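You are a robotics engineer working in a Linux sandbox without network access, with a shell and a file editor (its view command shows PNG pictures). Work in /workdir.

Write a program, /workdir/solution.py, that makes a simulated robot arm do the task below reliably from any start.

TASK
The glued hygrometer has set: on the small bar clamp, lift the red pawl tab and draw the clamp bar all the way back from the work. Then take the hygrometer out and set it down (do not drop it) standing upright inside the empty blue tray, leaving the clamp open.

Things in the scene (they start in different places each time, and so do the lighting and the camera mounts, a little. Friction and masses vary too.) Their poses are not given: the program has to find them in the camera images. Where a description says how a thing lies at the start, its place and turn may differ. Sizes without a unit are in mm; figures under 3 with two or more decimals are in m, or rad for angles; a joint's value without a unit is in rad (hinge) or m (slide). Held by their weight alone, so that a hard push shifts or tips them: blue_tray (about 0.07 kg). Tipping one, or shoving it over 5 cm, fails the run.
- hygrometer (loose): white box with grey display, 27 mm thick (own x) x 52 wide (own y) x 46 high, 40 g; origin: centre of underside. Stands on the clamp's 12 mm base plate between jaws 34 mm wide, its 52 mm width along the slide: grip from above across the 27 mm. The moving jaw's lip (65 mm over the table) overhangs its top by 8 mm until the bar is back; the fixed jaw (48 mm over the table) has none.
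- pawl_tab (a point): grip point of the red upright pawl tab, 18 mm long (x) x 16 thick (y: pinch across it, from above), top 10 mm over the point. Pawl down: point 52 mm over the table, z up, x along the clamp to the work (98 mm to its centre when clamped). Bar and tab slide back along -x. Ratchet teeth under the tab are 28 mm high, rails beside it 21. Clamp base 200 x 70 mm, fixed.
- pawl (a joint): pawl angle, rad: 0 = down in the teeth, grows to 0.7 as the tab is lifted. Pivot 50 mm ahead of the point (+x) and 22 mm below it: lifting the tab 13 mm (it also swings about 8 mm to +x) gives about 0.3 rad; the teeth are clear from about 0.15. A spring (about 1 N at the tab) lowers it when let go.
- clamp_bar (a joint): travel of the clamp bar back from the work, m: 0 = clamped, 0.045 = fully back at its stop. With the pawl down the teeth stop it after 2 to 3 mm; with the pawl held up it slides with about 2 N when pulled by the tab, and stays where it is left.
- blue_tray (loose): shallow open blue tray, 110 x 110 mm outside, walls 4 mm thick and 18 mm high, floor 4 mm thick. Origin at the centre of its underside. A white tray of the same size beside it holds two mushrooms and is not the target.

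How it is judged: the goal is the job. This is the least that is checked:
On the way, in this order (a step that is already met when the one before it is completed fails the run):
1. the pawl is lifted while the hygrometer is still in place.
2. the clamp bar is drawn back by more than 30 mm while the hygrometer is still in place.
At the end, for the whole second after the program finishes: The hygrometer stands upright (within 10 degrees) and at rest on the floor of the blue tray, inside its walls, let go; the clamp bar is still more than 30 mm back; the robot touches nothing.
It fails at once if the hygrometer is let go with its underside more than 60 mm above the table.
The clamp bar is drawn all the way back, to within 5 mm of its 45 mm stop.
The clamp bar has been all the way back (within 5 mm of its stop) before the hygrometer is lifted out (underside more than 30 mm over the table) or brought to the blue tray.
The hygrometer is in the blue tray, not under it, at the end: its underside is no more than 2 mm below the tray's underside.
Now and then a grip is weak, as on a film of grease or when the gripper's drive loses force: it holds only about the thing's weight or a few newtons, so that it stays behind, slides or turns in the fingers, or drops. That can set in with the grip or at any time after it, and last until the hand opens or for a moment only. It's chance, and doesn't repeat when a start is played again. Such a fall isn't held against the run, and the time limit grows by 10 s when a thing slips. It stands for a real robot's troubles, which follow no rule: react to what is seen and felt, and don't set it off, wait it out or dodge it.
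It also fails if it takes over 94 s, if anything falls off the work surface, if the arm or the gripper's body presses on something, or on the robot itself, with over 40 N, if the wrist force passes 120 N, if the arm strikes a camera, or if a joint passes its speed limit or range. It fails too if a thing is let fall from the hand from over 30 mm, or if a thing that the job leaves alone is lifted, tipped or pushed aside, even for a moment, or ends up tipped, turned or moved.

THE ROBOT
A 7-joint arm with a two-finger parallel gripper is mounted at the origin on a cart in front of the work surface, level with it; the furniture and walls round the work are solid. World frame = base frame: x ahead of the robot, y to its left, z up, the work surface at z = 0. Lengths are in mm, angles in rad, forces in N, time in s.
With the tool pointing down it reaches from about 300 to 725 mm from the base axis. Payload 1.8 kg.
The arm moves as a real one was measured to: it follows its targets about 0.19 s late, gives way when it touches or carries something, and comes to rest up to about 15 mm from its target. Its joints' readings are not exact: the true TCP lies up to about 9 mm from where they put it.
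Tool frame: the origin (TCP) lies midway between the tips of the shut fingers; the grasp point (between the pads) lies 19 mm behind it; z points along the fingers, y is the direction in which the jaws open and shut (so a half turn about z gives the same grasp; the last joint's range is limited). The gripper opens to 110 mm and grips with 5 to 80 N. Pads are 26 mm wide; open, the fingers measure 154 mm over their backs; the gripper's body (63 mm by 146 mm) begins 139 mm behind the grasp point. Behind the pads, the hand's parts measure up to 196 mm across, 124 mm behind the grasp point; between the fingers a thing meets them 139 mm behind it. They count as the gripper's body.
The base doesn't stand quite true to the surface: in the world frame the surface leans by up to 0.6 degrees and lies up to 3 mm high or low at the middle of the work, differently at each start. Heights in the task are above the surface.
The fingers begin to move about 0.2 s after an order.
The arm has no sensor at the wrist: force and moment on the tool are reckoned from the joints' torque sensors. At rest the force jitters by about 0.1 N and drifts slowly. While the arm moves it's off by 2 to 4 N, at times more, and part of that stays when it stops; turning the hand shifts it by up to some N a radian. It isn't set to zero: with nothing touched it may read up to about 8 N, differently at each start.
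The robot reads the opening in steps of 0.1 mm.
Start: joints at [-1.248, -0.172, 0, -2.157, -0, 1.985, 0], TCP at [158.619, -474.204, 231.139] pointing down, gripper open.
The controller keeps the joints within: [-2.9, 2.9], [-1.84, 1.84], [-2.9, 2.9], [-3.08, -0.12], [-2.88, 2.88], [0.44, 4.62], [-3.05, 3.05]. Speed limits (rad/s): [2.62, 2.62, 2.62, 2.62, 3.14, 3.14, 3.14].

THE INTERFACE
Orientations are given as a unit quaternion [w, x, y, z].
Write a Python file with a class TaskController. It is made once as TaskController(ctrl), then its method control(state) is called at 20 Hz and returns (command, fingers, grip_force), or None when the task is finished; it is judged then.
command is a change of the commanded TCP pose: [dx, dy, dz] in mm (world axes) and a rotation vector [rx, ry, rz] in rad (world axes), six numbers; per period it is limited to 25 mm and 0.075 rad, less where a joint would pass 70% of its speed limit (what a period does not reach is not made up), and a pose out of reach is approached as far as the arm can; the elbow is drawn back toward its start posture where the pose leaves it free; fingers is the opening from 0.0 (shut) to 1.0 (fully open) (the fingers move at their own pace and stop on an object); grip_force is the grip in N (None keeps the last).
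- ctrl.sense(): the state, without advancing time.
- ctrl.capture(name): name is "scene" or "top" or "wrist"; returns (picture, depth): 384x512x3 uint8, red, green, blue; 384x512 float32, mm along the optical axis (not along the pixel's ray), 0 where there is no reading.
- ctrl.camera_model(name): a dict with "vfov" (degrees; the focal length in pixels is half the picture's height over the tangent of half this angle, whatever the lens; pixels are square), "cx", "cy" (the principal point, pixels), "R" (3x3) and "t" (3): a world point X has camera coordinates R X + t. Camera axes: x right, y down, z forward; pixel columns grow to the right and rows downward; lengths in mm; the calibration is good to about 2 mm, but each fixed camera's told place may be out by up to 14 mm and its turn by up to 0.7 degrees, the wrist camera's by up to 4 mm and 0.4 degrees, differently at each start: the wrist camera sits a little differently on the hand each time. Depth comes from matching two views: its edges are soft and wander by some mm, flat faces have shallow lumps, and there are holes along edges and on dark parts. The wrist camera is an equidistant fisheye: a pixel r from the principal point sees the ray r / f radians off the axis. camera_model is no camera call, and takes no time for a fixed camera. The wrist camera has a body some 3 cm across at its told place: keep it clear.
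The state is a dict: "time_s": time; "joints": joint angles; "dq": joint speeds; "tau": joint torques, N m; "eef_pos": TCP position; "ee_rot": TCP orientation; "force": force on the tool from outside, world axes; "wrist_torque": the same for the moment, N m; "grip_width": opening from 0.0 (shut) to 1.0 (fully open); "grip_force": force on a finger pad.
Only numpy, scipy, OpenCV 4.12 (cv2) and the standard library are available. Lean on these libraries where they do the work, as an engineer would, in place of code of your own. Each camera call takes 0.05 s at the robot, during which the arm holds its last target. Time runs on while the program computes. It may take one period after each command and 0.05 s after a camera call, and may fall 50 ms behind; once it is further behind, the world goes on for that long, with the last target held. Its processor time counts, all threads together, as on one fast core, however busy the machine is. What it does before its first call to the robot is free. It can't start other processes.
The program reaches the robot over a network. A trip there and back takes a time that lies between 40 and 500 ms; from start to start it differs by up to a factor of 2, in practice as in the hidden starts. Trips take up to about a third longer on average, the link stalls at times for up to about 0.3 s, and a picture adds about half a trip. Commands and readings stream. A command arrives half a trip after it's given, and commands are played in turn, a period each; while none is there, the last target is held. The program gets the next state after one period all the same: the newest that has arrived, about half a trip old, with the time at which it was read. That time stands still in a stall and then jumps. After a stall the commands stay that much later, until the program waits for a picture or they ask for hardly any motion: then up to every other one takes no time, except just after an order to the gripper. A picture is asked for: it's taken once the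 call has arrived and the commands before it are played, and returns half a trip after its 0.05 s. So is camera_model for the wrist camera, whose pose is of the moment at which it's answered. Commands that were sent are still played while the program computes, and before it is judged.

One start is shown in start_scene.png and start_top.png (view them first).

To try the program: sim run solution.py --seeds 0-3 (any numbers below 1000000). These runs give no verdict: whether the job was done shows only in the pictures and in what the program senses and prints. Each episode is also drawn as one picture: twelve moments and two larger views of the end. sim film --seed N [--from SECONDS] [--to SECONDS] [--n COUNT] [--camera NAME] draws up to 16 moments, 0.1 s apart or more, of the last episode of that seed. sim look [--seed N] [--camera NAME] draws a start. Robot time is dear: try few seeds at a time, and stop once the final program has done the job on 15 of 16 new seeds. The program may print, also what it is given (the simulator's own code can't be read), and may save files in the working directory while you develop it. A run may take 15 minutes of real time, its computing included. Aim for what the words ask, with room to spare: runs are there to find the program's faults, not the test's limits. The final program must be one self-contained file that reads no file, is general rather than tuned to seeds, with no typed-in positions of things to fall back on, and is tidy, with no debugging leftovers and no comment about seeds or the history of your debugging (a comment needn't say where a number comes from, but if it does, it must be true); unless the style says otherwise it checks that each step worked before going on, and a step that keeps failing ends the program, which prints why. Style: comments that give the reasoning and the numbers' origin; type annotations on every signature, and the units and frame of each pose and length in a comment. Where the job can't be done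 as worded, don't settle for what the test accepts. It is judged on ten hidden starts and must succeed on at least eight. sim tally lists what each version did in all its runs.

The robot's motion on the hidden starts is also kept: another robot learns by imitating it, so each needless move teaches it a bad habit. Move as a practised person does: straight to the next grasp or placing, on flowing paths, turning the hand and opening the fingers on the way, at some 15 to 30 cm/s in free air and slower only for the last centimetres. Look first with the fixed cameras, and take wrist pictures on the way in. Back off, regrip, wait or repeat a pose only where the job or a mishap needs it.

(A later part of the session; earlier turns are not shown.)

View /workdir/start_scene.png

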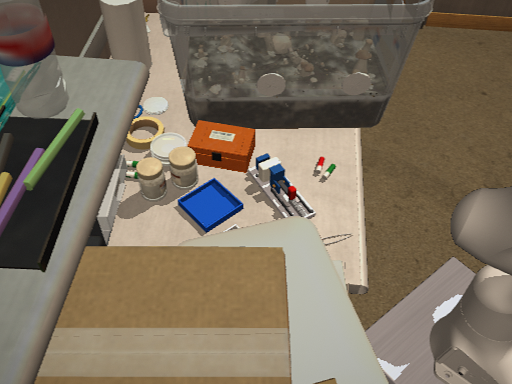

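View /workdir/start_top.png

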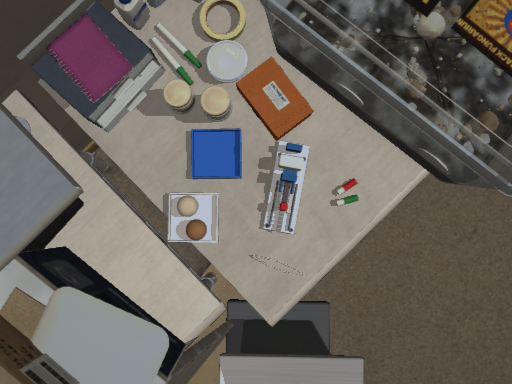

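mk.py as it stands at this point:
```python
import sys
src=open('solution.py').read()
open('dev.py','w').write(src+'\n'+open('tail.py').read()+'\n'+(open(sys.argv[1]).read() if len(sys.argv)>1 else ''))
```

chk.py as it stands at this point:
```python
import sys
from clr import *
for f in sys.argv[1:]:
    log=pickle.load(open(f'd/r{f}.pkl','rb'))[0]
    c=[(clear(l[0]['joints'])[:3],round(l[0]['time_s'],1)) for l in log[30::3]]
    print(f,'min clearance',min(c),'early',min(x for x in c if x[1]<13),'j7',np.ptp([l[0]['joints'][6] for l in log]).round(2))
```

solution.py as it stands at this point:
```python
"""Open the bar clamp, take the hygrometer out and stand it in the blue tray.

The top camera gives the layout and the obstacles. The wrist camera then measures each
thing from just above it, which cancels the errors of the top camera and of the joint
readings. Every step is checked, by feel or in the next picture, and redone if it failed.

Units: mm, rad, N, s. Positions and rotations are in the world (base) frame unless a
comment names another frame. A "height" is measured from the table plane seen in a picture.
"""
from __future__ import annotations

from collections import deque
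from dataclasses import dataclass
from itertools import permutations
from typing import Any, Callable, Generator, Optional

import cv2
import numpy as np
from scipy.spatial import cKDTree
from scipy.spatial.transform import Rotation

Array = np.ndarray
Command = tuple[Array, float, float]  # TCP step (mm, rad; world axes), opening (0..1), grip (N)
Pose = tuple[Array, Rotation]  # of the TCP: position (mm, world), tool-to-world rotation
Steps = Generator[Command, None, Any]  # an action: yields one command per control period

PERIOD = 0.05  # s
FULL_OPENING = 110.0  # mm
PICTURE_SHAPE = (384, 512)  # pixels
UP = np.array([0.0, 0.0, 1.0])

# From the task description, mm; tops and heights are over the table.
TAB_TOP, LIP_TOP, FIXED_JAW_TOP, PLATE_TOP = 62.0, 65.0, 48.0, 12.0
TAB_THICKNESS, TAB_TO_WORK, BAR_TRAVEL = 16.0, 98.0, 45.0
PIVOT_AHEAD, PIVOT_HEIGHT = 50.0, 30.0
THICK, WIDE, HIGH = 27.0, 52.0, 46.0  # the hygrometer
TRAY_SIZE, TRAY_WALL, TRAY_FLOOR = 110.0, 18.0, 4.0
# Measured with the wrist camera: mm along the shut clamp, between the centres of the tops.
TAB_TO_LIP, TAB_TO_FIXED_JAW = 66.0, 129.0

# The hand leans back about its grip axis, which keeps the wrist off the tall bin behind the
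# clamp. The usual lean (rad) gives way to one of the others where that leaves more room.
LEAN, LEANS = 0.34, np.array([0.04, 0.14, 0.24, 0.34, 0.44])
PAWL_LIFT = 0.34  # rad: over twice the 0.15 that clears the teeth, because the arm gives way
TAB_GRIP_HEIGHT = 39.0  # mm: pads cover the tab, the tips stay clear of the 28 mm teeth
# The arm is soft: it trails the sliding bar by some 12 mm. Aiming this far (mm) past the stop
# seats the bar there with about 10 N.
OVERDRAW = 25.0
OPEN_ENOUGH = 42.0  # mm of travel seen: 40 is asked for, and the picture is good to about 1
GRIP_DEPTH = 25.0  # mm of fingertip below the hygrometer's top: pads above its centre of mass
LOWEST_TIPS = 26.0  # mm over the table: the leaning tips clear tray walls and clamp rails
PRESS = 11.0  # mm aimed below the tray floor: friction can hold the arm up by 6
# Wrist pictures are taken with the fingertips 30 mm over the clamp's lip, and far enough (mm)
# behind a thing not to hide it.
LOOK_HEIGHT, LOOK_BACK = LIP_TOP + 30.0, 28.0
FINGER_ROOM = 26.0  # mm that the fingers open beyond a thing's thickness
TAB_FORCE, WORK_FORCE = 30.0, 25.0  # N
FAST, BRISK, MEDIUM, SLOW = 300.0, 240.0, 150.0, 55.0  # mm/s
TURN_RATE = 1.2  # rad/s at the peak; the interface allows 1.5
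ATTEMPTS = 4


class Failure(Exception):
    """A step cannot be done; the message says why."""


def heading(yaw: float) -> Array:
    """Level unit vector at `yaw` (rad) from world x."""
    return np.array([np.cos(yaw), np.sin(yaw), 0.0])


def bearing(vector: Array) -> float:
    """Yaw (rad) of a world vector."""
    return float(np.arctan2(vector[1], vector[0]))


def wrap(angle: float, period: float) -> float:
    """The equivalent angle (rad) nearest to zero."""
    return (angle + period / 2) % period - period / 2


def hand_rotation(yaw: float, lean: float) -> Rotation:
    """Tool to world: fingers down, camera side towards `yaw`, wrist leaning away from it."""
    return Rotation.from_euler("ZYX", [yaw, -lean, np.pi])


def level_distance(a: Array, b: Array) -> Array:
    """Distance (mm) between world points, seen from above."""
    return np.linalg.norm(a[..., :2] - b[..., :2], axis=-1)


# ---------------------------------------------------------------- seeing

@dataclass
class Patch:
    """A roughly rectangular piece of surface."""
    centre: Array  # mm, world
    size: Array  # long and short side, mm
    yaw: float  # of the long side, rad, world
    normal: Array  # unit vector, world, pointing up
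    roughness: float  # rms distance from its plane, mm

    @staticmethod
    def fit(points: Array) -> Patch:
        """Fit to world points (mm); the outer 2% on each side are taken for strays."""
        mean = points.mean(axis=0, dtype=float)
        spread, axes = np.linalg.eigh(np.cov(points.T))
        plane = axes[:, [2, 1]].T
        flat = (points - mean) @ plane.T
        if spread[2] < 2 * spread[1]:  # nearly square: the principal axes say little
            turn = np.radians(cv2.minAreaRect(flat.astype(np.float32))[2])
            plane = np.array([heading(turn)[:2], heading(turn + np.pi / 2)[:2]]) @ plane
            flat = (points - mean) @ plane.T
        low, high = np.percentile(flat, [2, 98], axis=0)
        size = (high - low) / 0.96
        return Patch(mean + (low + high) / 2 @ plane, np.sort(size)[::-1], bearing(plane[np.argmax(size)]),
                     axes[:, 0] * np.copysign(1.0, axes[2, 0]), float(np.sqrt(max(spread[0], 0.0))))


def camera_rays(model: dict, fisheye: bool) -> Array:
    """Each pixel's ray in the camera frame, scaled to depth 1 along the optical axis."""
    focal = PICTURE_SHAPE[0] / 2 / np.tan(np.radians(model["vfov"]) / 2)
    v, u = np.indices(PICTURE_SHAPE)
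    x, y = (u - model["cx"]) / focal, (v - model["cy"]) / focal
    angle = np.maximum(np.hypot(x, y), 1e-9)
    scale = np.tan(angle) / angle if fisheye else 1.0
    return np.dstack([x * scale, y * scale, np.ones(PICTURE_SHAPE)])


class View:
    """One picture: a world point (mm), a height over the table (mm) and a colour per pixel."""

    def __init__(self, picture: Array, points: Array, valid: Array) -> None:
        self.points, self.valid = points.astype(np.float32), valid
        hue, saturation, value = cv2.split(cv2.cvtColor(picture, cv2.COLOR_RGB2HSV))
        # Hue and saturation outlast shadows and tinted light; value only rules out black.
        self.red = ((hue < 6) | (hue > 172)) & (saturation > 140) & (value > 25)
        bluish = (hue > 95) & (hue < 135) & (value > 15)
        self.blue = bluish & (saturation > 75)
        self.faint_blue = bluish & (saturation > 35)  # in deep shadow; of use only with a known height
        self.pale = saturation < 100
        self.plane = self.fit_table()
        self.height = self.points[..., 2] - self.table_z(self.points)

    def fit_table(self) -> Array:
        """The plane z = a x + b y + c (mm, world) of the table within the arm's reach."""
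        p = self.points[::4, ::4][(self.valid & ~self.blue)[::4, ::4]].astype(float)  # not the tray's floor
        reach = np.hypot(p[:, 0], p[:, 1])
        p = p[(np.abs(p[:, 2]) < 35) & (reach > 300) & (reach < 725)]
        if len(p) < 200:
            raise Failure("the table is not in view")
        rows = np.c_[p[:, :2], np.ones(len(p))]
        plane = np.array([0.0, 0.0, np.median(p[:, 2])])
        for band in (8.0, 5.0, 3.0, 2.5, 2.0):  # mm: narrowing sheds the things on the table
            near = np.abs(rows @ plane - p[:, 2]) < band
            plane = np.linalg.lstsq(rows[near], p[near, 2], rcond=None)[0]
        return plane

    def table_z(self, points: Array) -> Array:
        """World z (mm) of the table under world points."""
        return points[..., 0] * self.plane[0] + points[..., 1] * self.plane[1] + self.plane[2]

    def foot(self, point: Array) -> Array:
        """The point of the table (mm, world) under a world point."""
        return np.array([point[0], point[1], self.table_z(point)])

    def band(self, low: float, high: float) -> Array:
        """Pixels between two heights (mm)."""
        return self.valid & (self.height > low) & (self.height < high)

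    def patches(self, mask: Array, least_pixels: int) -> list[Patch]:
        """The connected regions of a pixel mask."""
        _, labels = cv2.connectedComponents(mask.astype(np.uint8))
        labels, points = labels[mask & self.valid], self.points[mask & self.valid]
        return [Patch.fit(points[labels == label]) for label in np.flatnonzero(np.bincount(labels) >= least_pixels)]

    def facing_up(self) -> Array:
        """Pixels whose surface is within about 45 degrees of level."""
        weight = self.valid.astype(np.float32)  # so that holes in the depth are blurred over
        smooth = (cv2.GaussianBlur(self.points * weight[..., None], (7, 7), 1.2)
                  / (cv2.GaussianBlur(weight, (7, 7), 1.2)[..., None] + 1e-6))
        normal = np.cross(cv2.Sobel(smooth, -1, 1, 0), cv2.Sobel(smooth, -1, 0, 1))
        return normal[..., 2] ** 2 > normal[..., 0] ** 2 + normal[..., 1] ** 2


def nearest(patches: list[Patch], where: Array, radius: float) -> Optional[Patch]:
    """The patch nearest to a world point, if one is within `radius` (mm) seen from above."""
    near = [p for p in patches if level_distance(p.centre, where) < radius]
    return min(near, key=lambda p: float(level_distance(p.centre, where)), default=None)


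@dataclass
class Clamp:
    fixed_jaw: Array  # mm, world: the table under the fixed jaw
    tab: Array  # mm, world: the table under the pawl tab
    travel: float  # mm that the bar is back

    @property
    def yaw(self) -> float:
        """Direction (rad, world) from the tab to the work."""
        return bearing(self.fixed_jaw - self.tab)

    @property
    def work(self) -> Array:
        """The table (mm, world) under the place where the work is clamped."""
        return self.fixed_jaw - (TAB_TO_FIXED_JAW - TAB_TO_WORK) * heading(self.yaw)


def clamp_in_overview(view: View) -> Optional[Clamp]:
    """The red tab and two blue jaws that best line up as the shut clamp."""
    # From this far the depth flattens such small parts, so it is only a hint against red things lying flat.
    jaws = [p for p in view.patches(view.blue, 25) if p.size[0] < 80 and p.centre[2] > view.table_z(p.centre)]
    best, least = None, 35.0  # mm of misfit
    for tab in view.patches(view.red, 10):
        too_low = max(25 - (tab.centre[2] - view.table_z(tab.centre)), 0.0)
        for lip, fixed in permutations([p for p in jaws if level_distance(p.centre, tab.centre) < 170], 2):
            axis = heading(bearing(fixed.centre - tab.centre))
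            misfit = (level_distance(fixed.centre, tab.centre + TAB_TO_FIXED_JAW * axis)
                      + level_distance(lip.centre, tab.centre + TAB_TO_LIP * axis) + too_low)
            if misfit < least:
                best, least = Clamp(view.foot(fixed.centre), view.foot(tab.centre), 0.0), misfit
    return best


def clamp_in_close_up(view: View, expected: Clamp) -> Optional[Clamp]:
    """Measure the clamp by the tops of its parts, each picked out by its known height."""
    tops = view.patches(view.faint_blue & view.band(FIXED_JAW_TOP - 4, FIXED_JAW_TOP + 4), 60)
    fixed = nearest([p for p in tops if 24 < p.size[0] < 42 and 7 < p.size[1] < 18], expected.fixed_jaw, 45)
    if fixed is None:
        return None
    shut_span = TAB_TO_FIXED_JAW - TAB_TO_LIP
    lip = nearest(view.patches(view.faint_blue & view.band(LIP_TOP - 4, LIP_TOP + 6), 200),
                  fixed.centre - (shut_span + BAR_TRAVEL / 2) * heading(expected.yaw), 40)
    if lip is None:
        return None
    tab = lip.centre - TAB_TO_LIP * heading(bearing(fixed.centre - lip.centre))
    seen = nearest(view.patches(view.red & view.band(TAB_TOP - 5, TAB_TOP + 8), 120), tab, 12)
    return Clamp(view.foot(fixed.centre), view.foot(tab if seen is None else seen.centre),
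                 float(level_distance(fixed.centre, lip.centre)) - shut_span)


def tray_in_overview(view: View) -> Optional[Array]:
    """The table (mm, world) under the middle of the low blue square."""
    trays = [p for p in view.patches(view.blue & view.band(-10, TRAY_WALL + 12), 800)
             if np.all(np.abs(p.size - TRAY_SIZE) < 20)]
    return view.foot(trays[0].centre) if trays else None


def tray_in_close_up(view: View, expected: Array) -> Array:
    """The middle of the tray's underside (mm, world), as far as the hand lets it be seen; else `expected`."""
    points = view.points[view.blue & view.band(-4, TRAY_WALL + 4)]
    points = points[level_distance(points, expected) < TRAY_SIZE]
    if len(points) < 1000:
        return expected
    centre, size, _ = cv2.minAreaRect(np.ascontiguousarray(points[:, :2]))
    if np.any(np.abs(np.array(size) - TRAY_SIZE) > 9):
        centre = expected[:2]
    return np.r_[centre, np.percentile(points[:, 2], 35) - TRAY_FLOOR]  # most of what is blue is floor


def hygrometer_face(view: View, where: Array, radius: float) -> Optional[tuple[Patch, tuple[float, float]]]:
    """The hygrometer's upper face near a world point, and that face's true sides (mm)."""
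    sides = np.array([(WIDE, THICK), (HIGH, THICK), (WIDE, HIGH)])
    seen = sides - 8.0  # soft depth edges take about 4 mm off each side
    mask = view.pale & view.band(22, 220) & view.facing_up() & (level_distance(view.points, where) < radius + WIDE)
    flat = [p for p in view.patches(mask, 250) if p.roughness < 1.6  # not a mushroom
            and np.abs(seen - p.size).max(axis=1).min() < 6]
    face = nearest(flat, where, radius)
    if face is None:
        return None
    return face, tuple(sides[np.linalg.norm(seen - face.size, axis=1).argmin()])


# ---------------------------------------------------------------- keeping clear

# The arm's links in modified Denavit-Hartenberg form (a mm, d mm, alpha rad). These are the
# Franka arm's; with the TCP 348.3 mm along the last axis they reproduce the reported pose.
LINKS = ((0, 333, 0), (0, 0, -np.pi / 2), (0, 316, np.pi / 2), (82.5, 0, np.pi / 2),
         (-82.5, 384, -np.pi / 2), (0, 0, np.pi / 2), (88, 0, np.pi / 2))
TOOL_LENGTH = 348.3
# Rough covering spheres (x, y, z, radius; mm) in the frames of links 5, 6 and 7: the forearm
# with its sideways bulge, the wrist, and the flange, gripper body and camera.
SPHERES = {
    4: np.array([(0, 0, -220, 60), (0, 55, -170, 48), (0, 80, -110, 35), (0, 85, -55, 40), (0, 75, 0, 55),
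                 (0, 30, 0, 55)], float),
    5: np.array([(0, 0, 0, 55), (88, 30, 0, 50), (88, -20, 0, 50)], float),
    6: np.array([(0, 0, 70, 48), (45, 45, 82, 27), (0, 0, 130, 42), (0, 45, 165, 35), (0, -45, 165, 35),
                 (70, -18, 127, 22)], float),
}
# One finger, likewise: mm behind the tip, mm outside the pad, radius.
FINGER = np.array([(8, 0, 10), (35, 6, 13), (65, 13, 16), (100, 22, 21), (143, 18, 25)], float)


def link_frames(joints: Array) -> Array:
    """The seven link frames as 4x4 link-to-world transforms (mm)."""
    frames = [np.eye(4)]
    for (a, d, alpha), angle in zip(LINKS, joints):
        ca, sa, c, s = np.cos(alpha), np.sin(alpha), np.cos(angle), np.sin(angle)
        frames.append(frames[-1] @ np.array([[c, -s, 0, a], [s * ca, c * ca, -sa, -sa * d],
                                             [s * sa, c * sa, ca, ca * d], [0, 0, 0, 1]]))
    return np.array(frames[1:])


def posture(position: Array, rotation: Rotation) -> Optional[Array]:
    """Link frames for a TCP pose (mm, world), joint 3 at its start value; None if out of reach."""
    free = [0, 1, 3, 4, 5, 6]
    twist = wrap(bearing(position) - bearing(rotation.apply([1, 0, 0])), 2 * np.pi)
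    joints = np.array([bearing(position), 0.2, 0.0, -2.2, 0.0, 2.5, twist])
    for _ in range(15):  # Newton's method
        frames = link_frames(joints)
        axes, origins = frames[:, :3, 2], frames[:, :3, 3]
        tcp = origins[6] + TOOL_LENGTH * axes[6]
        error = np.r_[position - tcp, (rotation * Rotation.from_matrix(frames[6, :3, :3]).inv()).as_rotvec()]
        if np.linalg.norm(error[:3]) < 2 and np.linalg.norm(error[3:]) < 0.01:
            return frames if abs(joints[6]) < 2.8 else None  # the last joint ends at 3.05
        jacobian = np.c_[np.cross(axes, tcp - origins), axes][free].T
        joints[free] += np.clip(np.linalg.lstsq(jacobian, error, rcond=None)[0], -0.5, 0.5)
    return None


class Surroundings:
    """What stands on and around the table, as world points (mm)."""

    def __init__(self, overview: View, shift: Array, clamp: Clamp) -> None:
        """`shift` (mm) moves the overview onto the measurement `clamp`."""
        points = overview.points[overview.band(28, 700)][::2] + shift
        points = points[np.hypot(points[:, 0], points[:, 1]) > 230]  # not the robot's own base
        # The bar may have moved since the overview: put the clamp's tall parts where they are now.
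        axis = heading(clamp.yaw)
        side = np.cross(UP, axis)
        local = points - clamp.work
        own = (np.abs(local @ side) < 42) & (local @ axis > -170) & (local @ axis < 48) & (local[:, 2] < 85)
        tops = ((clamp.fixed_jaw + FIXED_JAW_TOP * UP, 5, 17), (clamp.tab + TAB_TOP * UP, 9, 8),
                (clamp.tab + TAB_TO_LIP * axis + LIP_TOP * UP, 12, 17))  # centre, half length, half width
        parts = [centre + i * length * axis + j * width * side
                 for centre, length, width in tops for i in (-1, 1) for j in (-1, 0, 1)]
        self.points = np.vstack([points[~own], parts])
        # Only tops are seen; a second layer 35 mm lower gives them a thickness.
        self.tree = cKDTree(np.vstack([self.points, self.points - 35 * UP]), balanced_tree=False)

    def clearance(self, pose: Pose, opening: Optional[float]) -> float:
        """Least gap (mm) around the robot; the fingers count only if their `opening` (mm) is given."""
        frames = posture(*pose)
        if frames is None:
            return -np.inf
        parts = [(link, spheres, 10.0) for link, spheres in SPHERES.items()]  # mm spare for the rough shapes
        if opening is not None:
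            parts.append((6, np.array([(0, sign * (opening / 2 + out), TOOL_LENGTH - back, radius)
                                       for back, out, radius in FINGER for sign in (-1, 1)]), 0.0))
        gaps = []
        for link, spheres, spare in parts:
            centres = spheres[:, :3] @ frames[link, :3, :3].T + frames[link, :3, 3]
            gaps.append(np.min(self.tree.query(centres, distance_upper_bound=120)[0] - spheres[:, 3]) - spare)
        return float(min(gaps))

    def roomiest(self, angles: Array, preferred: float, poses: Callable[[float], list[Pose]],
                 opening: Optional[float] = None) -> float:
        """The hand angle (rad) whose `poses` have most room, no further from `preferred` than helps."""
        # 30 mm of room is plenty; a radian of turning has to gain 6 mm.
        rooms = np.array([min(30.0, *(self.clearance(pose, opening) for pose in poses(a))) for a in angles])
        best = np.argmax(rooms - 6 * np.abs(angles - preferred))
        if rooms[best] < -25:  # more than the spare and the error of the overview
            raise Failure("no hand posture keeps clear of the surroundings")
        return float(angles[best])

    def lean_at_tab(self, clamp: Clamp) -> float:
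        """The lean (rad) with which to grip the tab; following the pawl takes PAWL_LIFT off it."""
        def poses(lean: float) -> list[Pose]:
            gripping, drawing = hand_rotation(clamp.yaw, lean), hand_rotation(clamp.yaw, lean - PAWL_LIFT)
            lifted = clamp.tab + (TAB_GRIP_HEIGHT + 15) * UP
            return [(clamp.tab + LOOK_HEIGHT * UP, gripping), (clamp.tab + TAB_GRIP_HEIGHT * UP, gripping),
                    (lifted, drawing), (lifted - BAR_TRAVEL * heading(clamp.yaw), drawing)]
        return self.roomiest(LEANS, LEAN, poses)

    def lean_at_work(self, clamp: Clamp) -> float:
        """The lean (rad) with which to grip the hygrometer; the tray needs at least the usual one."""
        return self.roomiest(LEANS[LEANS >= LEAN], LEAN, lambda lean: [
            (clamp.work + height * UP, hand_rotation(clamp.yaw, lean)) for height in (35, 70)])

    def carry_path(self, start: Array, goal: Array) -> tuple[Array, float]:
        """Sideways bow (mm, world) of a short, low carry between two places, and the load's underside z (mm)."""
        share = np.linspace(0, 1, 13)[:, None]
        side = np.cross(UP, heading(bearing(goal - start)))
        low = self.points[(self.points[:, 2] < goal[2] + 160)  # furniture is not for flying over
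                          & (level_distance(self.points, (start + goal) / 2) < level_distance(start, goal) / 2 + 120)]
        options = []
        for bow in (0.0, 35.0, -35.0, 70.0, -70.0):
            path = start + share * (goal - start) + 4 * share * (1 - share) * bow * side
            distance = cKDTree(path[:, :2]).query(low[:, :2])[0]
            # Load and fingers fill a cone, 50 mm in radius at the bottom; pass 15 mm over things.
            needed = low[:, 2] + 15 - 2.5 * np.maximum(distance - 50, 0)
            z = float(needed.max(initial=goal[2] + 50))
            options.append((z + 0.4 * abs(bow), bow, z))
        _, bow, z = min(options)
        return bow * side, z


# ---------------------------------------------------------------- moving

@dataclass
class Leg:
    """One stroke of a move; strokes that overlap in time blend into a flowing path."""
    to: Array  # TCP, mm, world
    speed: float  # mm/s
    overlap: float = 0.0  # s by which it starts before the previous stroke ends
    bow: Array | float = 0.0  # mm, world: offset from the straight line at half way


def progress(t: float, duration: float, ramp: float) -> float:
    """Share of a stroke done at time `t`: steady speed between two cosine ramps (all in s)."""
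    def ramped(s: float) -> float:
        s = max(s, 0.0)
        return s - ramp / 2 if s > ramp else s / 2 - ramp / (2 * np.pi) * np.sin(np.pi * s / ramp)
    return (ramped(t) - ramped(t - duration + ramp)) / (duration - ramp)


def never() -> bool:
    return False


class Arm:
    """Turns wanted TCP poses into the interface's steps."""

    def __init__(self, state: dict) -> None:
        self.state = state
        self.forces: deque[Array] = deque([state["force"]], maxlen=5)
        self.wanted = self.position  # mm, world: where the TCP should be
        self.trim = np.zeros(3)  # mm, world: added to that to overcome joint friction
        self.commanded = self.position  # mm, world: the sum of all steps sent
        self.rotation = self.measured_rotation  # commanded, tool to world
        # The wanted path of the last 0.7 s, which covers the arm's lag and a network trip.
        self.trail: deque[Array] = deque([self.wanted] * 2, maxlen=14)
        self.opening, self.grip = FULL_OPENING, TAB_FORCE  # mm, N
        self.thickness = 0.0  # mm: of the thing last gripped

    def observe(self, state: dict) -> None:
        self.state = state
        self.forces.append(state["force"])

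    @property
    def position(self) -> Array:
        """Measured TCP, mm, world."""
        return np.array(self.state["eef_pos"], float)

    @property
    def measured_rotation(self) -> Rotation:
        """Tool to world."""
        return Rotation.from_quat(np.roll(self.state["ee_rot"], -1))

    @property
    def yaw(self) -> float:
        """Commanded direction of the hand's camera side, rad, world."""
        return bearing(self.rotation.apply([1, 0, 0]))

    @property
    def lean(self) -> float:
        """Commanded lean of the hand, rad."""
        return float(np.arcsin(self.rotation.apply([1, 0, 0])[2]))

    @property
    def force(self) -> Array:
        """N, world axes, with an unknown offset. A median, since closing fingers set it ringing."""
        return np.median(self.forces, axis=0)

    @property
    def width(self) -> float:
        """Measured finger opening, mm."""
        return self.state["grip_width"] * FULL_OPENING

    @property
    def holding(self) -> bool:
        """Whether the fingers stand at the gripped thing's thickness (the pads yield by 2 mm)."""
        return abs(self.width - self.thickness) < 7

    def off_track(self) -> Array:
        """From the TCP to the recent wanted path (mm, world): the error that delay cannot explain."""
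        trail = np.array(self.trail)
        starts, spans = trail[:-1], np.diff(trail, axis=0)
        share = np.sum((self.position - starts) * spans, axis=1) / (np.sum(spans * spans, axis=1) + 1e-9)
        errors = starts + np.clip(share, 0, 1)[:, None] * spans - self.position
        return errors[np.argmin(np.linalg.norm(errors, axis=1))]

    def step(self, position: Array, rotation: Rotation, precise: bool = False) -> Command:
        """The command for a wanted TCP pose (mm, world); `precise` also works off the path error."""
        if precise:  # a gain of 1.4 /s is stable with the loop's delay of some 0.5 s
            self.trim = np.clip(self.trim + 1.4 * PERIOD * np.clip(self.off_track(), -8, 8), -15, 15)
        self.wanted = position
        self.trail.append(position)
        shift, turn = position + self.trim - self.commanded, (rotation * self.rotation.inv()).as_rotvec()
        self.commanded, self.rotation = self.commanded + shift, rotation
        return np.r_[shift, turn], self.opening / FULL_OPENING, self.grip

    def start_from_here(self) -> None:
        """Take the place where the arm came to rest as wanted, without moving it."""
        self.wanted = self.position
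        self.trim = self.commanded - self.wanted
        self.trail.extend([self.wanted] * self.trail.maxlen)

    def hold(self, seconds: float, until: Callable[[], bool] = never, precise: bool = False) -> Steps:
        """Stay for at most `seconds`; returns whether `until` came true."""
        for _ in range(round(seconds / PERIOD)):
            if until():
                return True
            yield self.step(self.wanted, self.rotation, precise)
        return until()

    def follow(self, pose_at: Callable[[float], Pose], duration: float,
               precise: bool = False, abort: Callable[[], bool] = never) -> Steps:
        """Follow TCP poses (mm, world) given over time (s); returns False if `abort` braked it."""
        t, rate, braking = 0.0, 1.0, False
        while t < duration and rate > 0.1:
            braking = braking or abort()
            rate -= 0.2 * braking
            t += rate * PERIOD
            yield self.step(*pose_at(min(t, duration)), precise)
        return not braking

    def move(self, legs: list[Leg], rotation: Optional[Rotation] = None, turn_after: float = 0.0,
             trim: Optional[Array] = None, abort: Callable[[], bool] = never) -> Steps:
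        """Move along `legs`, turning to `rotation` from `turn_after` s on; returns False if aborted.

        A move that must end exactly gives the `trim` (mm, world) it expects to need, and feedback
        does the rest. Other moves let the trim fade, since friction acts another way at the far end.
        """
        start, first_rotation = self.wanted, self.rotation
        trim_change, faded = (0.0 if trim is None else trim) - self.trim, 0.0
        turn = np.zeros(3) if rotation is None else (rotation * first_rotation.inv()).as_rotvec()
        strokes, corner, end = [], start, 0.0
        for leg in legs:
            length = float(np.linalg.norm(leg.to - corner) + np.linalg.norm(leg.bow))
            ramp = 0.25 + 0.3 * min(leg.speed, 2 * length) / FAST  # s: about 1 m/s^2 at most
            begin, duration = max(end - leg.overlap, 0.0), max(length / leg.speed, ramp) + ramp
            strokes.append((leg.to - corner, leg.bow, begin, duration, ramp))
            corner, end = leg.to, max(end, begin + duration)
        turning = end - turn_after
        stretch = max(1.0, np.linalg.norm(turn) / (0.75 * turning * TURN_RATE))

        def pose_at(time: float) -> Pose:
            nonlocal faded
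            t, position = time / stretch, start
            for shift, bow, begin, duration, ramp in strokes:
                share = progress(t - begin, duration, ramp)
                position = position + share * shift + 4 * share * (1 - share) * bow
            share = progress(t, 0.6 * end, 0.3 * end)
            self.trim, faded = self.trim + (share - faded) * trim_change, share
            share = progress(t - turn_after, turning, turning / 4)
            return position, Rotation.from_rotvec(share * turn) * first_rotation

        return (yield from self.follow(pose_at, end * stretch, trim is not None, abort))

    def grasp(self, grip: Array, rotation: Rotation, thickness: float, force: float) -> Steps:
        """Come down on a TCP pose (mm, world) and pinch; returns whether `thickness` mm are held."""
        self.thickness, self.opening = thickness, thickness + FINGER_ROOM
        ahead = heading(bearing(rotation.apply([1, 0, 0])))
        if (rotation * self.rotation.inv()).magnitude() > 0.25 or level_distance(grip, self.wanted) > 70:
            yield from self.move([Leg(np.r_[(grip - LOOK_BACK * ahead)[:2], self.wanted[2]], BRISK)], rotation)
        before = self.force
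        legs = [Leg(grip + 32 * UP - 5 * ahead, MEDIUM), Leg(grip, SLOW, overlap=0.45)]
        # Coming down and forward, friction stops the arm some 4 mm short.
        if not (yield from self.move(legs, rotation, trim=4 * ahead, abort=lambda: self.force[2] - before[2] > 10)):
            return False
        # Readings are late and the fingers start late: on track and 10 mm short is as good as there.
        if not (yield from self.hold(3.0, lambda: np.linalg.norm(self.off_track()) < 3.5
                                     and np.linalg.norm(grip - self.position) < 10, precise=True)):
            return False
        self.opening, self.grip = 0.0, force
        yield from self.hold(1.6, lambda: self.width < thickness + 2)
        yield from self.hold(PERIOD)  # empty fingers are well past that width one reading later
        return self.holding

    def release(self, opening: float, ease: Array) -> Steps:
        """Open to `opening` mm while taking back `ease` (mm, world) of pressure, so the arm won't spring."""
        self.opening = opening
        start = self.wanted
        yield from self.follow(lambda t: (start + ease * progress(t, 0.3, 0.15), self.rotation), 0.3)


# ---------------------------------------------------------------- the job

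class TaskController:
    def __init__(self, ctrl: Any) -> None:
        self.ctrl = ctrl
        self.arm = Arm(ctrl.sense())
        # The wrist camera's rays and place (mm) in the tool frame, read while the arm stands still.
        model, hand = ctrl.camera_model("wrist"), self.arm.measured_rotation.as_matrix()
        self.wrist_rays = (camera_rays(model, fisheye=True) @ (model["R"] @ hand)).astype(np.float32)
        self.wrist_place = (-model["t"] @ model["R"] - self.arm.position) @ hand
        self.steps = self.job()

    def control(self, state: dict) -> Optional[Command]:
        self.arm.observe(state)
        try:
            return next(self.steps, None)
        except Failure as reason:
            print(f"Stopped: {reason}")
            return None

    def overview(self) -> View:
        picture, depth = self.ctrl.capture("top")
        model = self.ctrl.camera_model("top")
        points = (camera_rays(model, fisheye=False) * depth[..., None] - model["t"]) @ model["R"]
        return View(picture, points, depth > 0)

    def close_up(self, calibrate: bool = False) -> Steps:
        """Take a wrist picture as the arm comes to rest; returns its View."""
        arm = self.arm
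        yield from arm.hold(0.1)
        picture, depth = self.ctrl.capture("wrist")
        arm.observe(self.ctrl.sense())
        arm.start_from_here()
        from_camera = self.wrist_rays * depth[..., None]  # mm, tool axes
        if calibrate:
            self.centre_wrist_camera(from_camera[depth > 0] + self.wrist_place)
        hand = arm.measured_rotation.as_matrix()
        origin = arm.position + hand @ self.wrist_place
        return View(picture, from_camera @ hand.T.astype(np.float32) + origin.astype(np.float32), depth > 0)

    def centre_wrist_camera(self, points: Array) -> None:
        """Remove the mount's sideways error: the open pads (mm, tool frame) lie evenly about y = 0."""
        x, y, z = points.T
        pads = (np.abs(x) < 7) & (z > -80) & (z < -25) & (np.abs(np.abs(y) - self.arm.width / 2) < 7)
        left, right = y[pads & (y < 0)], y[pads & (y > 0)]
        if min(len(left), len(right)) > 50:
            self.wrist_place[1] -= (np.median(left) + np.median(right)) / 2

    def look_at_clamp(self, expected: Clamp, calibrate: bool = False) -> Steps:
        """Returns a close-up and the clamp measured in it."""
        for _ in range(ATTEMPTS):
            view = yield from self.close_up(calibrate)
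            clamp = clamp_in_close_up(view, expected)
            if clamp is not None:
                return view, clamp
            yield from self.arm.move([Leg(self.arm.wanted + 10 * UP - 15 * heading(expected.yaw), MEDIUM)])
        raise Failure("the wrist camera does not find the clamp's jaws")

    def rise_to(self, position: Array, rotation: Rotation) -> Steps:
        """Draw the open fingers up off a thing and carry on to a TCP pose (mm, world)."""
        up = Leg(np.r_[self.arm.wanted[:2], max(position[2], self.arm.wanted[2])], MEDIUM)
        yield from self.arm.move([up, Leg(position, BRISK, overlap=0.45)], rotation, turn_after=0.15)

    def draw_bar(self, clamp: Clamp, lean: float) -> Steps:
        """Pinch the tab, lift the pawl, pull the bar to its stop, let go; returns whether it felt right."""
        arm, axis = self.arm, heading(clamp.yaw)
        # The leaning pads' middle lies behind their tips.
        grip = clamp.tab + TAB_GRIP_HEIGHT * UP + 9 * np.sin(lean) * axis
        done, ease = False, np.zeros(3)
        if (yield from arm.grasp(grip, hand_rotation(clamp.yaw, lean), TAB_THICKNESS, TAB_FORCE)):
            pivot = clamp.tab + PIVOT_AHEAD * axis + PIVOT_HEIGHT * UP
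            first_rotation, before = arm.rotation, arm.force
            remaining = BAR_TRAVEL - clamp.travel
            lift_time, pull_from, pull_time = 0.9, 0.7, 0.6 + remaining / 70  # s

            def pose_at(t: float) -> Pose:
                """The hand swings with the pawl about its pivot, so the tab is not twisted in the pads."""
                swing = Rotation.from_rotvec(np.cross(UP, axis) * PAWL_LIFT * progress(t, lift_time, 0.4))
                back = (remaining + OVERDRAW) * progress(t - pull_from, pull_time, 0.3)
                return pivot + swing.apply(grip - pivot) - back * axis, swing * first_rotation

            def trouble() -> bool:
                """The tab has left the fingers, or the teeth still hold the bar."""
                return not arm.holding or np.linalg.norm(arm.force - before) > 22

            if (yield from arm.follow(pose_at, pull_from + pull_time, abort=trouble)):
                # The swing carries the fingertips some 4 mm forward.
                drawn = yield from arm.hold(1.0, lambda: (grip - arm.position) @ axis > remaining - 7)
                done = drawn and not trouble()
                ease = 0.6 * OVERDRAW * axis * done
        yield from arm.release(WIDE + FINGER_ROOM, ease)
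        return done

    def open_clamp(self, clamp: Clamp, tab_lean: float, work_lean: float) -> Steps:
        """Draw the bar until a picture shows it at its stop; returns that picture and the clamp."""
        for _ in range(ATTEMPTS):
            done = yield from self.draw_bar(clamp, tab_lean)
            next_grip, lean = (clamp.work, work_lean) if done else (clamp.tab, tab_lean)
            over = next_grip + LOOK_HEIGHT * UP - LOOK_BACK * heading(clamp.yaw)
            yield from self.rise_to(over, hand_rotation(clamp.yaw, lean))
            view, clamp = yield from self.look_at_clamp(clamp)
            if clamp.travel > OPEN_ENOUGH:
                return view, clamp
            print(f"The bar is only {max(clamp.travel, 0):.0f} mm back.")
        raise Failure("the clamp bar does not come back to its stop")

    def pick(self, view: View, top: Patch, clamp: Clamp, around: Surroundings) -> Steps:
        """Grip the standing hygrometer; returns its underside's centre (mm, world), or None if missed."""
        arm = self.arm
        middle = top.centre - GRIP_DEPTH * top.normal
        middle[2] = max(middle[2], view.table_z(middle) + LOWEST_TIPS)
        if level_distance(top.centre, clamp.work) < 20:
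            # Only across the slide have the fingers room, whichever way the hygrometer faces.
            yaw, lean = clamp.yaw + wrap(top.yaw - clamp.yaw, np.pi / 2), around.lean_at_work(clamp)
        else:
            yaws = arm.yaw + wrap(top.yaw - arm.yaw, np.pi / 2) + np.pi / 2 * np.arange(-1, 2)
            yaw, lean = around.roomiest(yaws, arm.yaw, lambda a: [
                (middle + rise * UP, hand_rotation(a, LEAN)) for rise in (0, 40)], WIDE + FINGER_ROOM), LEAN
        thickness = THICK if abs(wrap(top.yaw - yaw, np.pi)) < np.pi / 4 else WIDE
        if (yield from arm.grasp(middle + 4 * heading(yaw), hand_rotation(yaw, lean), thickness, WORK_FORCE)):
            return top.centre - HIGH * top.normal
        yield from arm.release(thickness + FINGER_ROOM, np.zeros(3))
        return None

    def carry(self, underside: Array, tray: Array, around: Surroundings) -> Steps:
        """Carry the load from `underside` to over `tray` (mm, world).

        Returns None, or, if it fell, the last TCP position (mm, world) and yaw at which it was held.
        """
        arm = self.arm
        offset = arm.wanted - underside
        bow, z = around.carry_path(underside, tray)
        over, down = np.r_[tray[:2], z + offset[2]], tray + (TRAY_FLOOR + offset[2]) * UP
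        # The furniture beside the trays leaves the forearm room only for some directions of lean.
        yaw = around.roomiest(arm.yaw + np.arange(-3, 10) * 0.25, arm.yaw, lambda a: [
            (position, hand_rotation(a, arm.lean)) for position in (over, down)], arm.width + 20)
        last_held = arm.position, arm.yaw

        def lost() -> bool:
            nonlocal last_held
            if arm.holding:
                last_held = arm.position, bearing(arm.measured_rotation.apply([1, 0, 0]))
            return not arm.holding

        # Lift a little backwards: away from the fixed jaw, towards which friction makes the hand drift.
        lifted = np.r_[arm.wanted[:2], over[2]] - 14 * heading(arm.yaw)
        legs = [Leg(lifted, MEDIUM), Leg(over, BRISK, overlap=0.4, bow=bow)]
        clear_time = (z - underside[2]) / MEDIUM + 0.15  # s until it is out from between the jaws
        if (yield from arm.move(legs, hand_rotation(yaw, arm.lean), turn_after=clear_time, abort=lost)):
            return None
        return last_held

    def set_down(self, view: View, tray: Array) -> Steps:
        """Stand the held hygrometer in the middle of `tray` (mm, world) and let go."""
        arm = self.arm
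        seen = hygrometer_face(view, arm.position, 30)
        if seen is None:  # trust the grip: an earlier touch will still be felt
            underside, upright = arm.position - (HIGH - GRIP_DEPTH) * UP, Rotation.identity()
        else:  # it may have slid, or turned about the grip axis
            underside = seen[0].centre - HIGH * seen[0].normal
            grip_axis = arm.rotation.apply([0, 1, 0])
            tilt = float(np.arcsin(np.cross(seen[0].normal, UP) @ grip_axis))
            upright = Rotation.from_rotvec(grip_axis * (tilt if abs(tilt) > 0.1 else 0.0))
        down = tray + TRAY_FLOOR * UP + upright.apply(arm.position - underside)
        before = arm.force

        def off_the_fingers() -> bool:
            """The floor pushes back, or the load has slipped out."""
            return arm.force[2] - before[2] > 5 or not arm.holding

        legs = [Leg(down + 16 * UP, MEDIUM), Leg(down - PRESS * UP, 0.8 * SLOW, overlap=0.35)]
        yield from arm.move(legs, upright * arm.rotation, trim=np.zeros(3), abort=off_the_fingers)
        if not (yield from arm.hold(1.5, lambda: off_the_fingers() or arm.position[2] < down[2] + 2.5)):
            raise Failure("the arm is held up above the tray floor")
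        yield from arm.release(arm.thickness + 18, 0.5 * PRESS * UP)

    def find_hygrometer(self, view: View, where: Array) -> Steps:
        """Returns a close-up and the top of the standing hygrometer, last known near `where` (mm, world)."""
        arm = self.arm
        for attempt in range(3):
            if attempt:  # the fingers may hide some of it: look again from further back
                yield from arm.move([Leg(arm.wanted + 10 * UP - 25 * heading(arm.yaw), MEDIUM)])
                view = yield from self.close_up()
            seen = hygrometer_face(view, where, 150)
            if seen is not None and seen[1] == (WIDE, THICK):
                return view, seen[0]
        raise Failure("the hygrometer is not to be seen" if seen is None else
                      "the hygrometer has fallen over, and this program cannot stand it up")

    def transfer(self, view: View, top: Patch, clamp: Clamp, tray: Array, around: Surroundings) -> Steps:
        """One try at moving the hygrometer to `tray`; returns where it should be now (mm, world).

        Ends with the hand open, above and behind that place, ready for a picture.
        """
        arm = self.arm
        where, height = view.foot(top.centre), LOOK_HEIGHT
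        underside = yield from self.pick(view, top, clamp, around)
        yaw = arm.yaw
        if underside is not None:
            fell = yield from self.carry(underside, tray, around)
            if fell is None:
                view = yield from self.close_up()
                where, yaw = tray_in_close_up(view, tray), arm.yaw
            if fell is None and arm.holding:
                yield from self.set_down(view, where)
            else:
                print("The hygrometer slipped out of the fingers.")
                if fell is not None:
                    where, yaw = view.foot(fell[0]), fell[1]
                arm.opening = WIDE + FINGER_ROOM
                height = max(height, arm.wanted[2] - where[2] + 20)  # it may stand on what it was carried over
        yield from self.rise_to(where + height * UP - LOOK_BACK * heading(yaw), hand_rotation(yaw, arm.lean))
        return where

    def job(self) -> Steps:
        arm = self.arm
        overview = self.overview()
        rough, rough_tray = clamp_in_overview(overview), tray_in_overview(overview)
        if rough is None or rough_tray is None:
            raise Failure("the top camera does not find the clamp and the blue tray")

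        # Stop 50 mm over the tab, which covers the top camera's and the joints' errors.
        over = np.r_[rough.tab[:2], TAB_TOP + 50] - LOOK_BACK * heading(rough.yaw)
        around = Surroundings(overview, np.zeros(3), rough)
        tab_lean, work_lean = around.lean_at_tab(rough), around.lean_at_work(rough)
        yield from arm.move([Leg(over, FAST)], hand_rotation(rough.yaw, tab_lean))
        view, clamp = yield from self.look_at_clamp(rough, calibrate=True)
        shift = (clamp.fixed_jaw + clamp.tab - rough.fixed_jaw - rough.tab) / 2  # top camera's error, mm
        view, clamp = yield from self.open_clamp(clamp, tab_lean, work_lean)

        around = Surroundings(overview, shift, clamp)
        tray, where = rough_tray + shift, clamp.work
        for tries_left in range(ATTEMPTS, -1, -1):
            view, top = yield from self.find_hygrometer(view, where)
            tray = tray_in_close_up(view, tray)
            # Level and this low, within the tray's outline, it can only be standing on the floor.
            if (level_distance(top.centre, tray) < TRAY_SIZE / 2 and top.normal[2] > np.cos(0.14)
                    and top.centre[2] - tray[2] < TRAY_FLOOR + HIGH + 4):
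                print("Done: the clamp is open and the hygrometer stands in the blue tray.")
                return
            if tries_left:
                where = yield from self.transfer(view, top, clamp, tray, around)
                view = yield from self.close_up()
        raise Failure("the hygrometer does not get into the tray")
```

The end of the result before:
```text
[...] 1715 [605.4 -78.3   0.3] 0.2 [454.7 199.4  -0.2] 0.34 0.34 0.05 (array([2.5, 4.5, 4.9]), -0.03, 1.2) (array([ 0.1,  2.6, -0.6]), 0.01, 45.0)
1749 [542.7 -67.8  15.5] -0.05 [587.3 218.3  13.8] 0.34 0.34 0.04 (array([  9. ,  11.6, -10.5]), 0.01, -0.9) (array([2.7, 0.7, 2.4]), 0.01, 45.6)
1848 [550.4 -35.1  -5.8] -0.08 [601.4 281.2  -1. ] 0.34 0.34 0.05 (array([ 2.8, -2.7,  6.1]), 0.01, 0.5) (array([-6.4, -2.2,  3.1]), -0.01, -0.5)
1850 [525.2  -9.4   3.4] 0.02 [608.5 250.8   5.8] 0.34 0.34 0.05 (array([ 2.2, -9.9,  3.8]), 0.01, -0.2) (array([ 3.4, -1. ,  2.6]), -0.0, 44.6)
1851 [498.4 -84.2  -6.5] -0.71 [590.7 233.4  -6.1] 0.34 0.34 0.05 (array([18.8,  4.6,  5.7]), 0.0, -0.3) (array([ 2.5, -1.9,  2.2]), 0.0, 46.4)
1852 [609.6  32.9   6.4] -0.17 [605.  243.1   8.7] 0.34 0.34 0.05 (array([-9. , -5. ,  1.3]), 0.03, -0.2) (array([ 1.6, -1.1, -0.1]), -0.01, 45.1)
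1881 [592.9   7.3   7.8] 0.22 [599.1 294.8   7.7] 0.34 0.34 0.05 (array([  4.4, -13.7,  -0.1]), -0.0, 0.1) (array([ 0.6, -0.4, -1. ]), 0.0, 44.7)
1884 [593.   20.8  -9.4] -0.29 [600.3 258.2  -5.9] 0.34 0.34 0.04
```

```bash
cd /workdir; python3 - <<'E'
s=open('solution.py').read()
def rep(a,b):
    global s
    assert s.count(a)==1,a
    s=s.replace(a,b)
rep('''"""Whether the fingers stand at the gripped thing's thickness (the pads yield by 2 mm)."""
        return abs(self.width - self.thickness) < 7''','''"""Whether the gripped thing is still there; without it the fingers shut."""
        return self.width > 0.4 * self.thickness''')
rep("        return self.holding\n","        return abs(self.width - thickness) < 7  # the pads yield by 2 mm\n")
open('solution.py','w').write(s)
E
python3 mk.py; (sim run dev.py --seeds 10; sim run dev.py --seeds 14-15; sim run dev.py --seeds 20;  sim run dev.py --seeds 25-26) | tee o.txt; python3 chk.py $(grep -o 'log [0-9]*' o.txt | cut -c5-)
```

```text
seed 10: ran (20.69 s, 0.11 s of it while the program computed)
  peaks (forces smoothed over 0.04 s; joint_speed as a share of its limit): {'wrist_N': 13.97, 'joint_speed': 0.39}
  printed:
    0.1 roomiest (0.34, 0.34, [99, 99, 99, 99])
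    0.1 roomiest (0.34, 0.34, [99, 99])
    3.5 clamp_in_close_up (array([553.5, -37.5,   0.1]), -0.06, 'travel', 0.9)
    6.4 grasp (True, array([ 1.8,  0.8, -0.2]), 13.9, 30.1)
    9.1 draw_bar (True, 13.9, 30.0)
    11.0 clamp_in_close_up (array([555.3, -39.8,   1.7]), -0.08, 'travel', 45.5)
    11.0 hygrometer_face (array([552.3, -41.4,  58.8]), array([44.4, 19.1]), 'tilt', array([-0.1,  0.3]), 'h', 57.3)
    11.0 tray_in_close_up (array([604.8, 278. ,   0.3]), array([ 0. ,  0. , -3.8]))
    11.0 roomiest (0.34, 0.34, [99, 99])
    13.0 grasp (True, array([-0.1,  0.4, -0.1]), 50.2, 25.0)
    13.0 carry_path (array([-0.,  0.,  0.]), 82)
    13.0 roomiest (-0.07, 0.43, [52, 33])
    15.9 tray_in_close_up (array([607.8, 273.6,   3.8]), array([ 3. , -4.4,  3.5]))
    15.9 hygrometer_face (array([601.1, 277.8, 129.1]), array([47.2, 19.5]), 'tilt', array([-1.4, -1.3]), 'h', 124.2)
    19.2 hygrometer_face (array([605.3, 272. ,  52.2]), array([44.8, 19.6]), 'tilt', array([-0.4,  0.1]), 'h', 48.6)
    19.2 tray_in_close_up (array([600.4, 273.6,   2.7]), array([-4.3, -4.4,  2.4]))
    Done: the clamp is open and the hygrometer stands in the blue tray.
    log 2080
seed 10 drawn, picture: /workdir/pics/film_23_10.png
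1 run
seed 14: ran (20.97 s, 0.12 s of it while the program computed)
  peaks (forces smoothed over 0.04 s; joint_speed as a share of its limit): {'wrist_N': 7.49, 'joint_speed': 0.37}
  printed:
    0.2 roomiest (0.34, 0.34, [99, 99, 83, 99])
    0.2 roomiest (0.34, 0.34, [80, 77])
    4.0 clamp_in_close_up (array([596.8,  -6.4,   7.7]), 0.22, 'travel', -0.0)
    6.2 grasp (True, array([-0.3,  1.4, -1. ]), 13.9, 30.0)
    8.8 draw_bar (True, 13.9, 30.0)
    10.8 clamp_in_close_up (array([597.5,  -6.7,   6.5]), 0.22, 'travel', 43.9)
    10.8 hygrometer_face (array([596. ,  -7.3,  63.2]), array([44.9, 20.6]), 'tilt', array([-1.4,  0.5]), 'h', 56.8)
    10.8 tray_in_close_up (array([603.8, 281.3,   3. ]), array([ 0.,  0., -4.]))
    10.8 roomiest (0.34, 0.34, [79, 76])
    13.0 grasp (True, array([ 0.4,  1.7, -0.4]), 50.1, 25.0)
    13.0 carry_path (array([-0.,  0.,  0.]), 81)
    13.0 roomiest (0.23, 0.48, [59, 37])
    15.9 tray_in_close_up (array([609. , 279.7,   6.5]), array([ 5.2, -1.6,  3.5]))
    15.9 hygrometer_face (array([599.2, 279.1, 129.1]), array([45.8, 18.3]), 'tilt', array([-2.3, -0.9]), 'h', 121.5)
    19.5 hygrometer_face (array([604.7, 278. ,  54.2]), array([43.9, 18.4]), 'tilt', array([-1.1,  0.4]), 'h', 48.1)
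    19.5 tray_in_close_up (array([602. , 278.7,   5. ]), array([-1.8, -2.6,  2. ]))
    Done: the clamp is open and the hygrometer stands in the blue tray.
    log 2101
seed 15: ran (20.34 s, 0.11 s of it while the program computed)
  peaks (forces smoothed over 0.04 s; joint_speed as a share of its limit): {'wrist_N': 11.03, 'joint_speed': 0.38}
  printed:
    0.2 roomiest (0.34, 0.34, [99, 99, 99, 99])
    0.2 roomiest (0.34, 0.34, [99, 99])
    3.9 clamp_in_close_up (array([594. ,  18.1,   1.6]), -0.26, 'travel', 0.1)
    6.1 grasp (True, array([ 2. ,  0.7, -1.3]), 13.9, 30.0)
    8.8 draw_bar (True, 13.9, 30.0)
    10.8 clamp_in_close_up (array([594.5,  16.6,   3.8]), -0.26, 'travel', 45.5)
    10.8 hygrometer_face (array([591.3,  15.8,  60.7]), array([44.7, 19.2]), 'tilt', array([-0.4,  0.2]), 'h', 57.4)
    10.8 tray_in_close_up (array([602.8, 253.8,   3.4]), array([ 0. ,  0. , -0.8]))
    10.8 roomiest (0.34, 0.34, [99, 99])
    13.2 grasp (True, array([0.8, 1.2, 0.4]), 50.0, 25.0)
    13.2 carry_path (array([-0.,  0.,  0.]), 73)
    13.2 roomiest (-0.26, 0.24, [49, 29])
    15.7 tray_in_close_up (array([606. , 251.9,   5.7]), array([ 3.2, -1.9,  2.3]))
    15.7 hygrometer_face (array([598.7, 251.5, 119.3]), array([46. , 19.3]), 'tilt', array([-1.5, -1.2]), 'h', 112.7)
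    18.9 hygrometer_face (array([603. , 249.7,  54.3]), array([44. , 18.7]), 'tilt', array([-0.7, -0.5]), 'h', 48.6)
    18.9 tray_in_close_up (array([597.8, 248.5,   4.8]), array([-5. , -5.3,  1.4]))
    Done: the clamp is open and the hygrometer stands in the blue tray.
    log 2102
seed 14 drawn, picture: /workdir/pics/film_25_14.png
seed 15 drawn, picture: /workdir/pics/film_25_15.png
2 run
seed 20: ran (21.02 s, 0.11 s of it while the program computed)
  peaks (forces smoothed over 0.04 s; joint_speed as a share of its limit): {'wrist_N': 14.74, 'joint_speed': 0.5}
  printed:
    0.2 roomiest (0.34, 0.34, [99, 99, 99, 99])
    0.2 roomiest (0.34, 0.34, [99, 99])
    3.9 clamp_in_close_up (array([539.2,  -0.1,   5.1]), -0.29, 'travel', -0.0)
    6.2 grasp (True, array([-1.3, -1.4, -1.5]), 13.9, 30.0)
    8.7 draw_bar (True, 13.8, 30.0)
    10.6 clamp_in_close_up (array([539.6,  -3.1,   7.5]), -0.28, 'travel', 46.0)
    10.6 hygrometer_face (array([536.7,  -4. ,  64.4]), array([45.6, 19.1]), 'tilt', array([-1.1,  0.8]), 'h', 57.6)
    10.6 tray_in_close_up (array([454.8, 197. ,   3.4]), array([0., 0., 0.]))
    10.6 roomiest (0.34, 0.34, [99, 99])
    13.0 grasp (True, array([1.5, 0.3, 0.2]), 49.9, 25.0)
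    13.0 carry_path (array([-0., -0.,  0.]), 84)
    13.0 roomiest (-0.29, 1.21, [99, 74])
    16.1 tray_in_close_up (array([458.9, 189.9,   2.5]), array([ 4.1, -7. , -0.9]))
    16.1 hygrometer_face (array([455.1, 186.1, 129. ]), array([46.2, 18.9]), 'tilt', array([-1.2, -0.7]), 'h', 124.4)
    19.5 hygrometer_face (array([459.3, 191.4,  51.6]), array([43.8, 19.5]), 'tilt', array([-1.1,  0.7]), 'h', 47.7)
    19.5 tray_in_close_up (array([454.3, 189.1,   2.1]), array([-0.5, -7.9, -1.3]))
    Done: the clamp is open and the hygrometer stands in the blue tray.
    log 2136
seed 20 drawn, picture: /workdir/pics/film_26_20.png
1 run
seed 25: ran (18.85 s, 0.12 s of it while the program computed)
  peaks (forces smoothed over 0.04 s; joint_speed as a share of its limit): {'wrist_N': 8.22, 'joint_speed': 0.38}
  printed:
    0.1 roomiest (0.34, 0.34, [99, 99, 99, 99])
    0.1 roomiest (0.34, 0.34, [99, 99])
    3.6 clamp_in_close_up (array([554.4,  41. ,   5.1]), 0.25, 'travel', 0.1)
    5.6 grasp (True, array([-1.4,  2.5, -2.5]), 13.9, 30.0)
    8.2 draw_bar (True, 13.8, 30.0)
    10.1 clamp_in_close_up (array([556.3,  41.5,   4.3]), 0.24, 'travel', 45.6)
    10.1 hygrometer_face (array([554.1,  39.4,  61.1]), array([43.2, 19.4]), 'tilt', array([0.2, 0.3]), 'h', 56.7)
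    10.1 tray_in_close_up (array([454.2, 216.1,   1.3]), array([ 0. ,  0. , -5.2]))
    10.1 roomiest (0.34, 0.34, [99, 99])
    12.0 grasp (True, array([-0.1, -1.7, -0.1]), 50.0, 25.0)
    12.0 carry_path (array([-0., -0.,  0.]), 71)
    12.0 roomiest (0.24, 1.24, [89, 35])
    14.3 tray_in_close_up (array([460.6, 214.6,   5.4]), array([ 6.4, -1.5,  4.1]))
    14.3 hygrometer_face (array([457. , 208.4, 117.2]), array([46.5, 18.3]), 'tilt', array([-1.4,  0.2]), 'h', 109.6)
    17.4 hygrometer_face (array([459.6, 211.1,  51. ]), array([44.1, 19.7]), 'tilt', array([-0.3,  0.8]), 'h', 47.3)
    17.4 tray_in_close_up (array([454.8, 213.8,   1.6]), array([ 0.6, -2.3,  0.4]))
    Done: the clamp is open and the hygrometer stands in the blue tray.
    log 2155
seed 26: ran (18.88 s, 0.12 s of it while the program computed)
  peaks (forces smoothed over 0.04 s; joint_speed as a share of its limit): {'wrist_N': 9.17, 'joint_speed': 0.39}
  printed:
    0.1 roomiest (0.34, 0.34, [99, 99, 71, 99])
    0.1 roomiest (0.34, 0.34, [64, 63])
    3.5 clamp_in_close_up (array([605.2, -43.9,   0.7]), -0.01, 'travel', 0.1)
    5.6 grasp (True, array([-1.1,  1.3, -2.1]), 13.9, 30.0)
    8.0 draw_bar (True, 13.8, 30.0)
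    9.8 clamp_in_close_up (array([604.2, -44.6,   0.9]), -0.02, 'travel', 46.0)
    9.8 hygrometer_face (array([601.7, -44.1,  58.3]), array([45.5, 19.2]), 'tilt', array([-0.8,  0.7]), 'h', 57.6)
    9.8 tray_in_close_up (array([607.1, 160.3,  -1.5]), array([ 0. ,  0. , -3.7]))
    9.8 roomiest (0.34, 0.34, [65, 64])
    11.8 grasp (True, array([ 0.1, -0.1,  0.7]), 50.0, 25.0)
    11.8 carry_path (array([-0.,  0.,  0.]), 83)
    11.8 roomiest (-0.01, -0.01, [53, 30])
    14.1 tray_in_close_up (array([607.8, 159.7,  -0.1]), array([ 0.8, -0.6,  1.5]))
    14.1 hygrometer_face (array([602.2, 163.4, 129.4]), array([46.9, 19.4]), 'tilt', array([-2. , -0.6]), 'h', 129.1)
    17.5 hygrometer_face (array([606.6, 160.2,  49. ]), array([45.9, 18.8]), 'tilt', array([0. , 0.2]), 'h', 49.2)
    17.5 tray_in_close_up (array([600.2, 161.6,  -0.7]), array([-6.9,  1.3,  0.8]))
    Done: the clamp is open and the hygrometer stands in the blue tray.
    log 2156
seed 25 drawn, picture: /workdir/pics/film_28_25.png
seed 26 drawn, picture: /workdir/pics/film_28_26.png
2 run
2080 min clearance ((47, 5, 3), 17.3) early ((97, 5, 4), 4.5) j7 0.36
2101 min clearance ((48, 5, 3), 17.5) early ((68, 7, 5), 12.7) j7 0.71
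2102 min clearance ((37, 5, 4), 4.0) early ((37, 5, 4), 4.0) j7 0.86
2136 min clearance ((34, 5, 4), 4.9) early ((34, 5, 4), 4.9) j7 2.28
2155 min clearance ((47, 5, 4), 15.4) early ((86, 5, 4), 5.1) j7 1.52
2156 min clearance ((54, 7, 5), 12.6) early ((54, 7, 5), 12.6) j7 0.91
```

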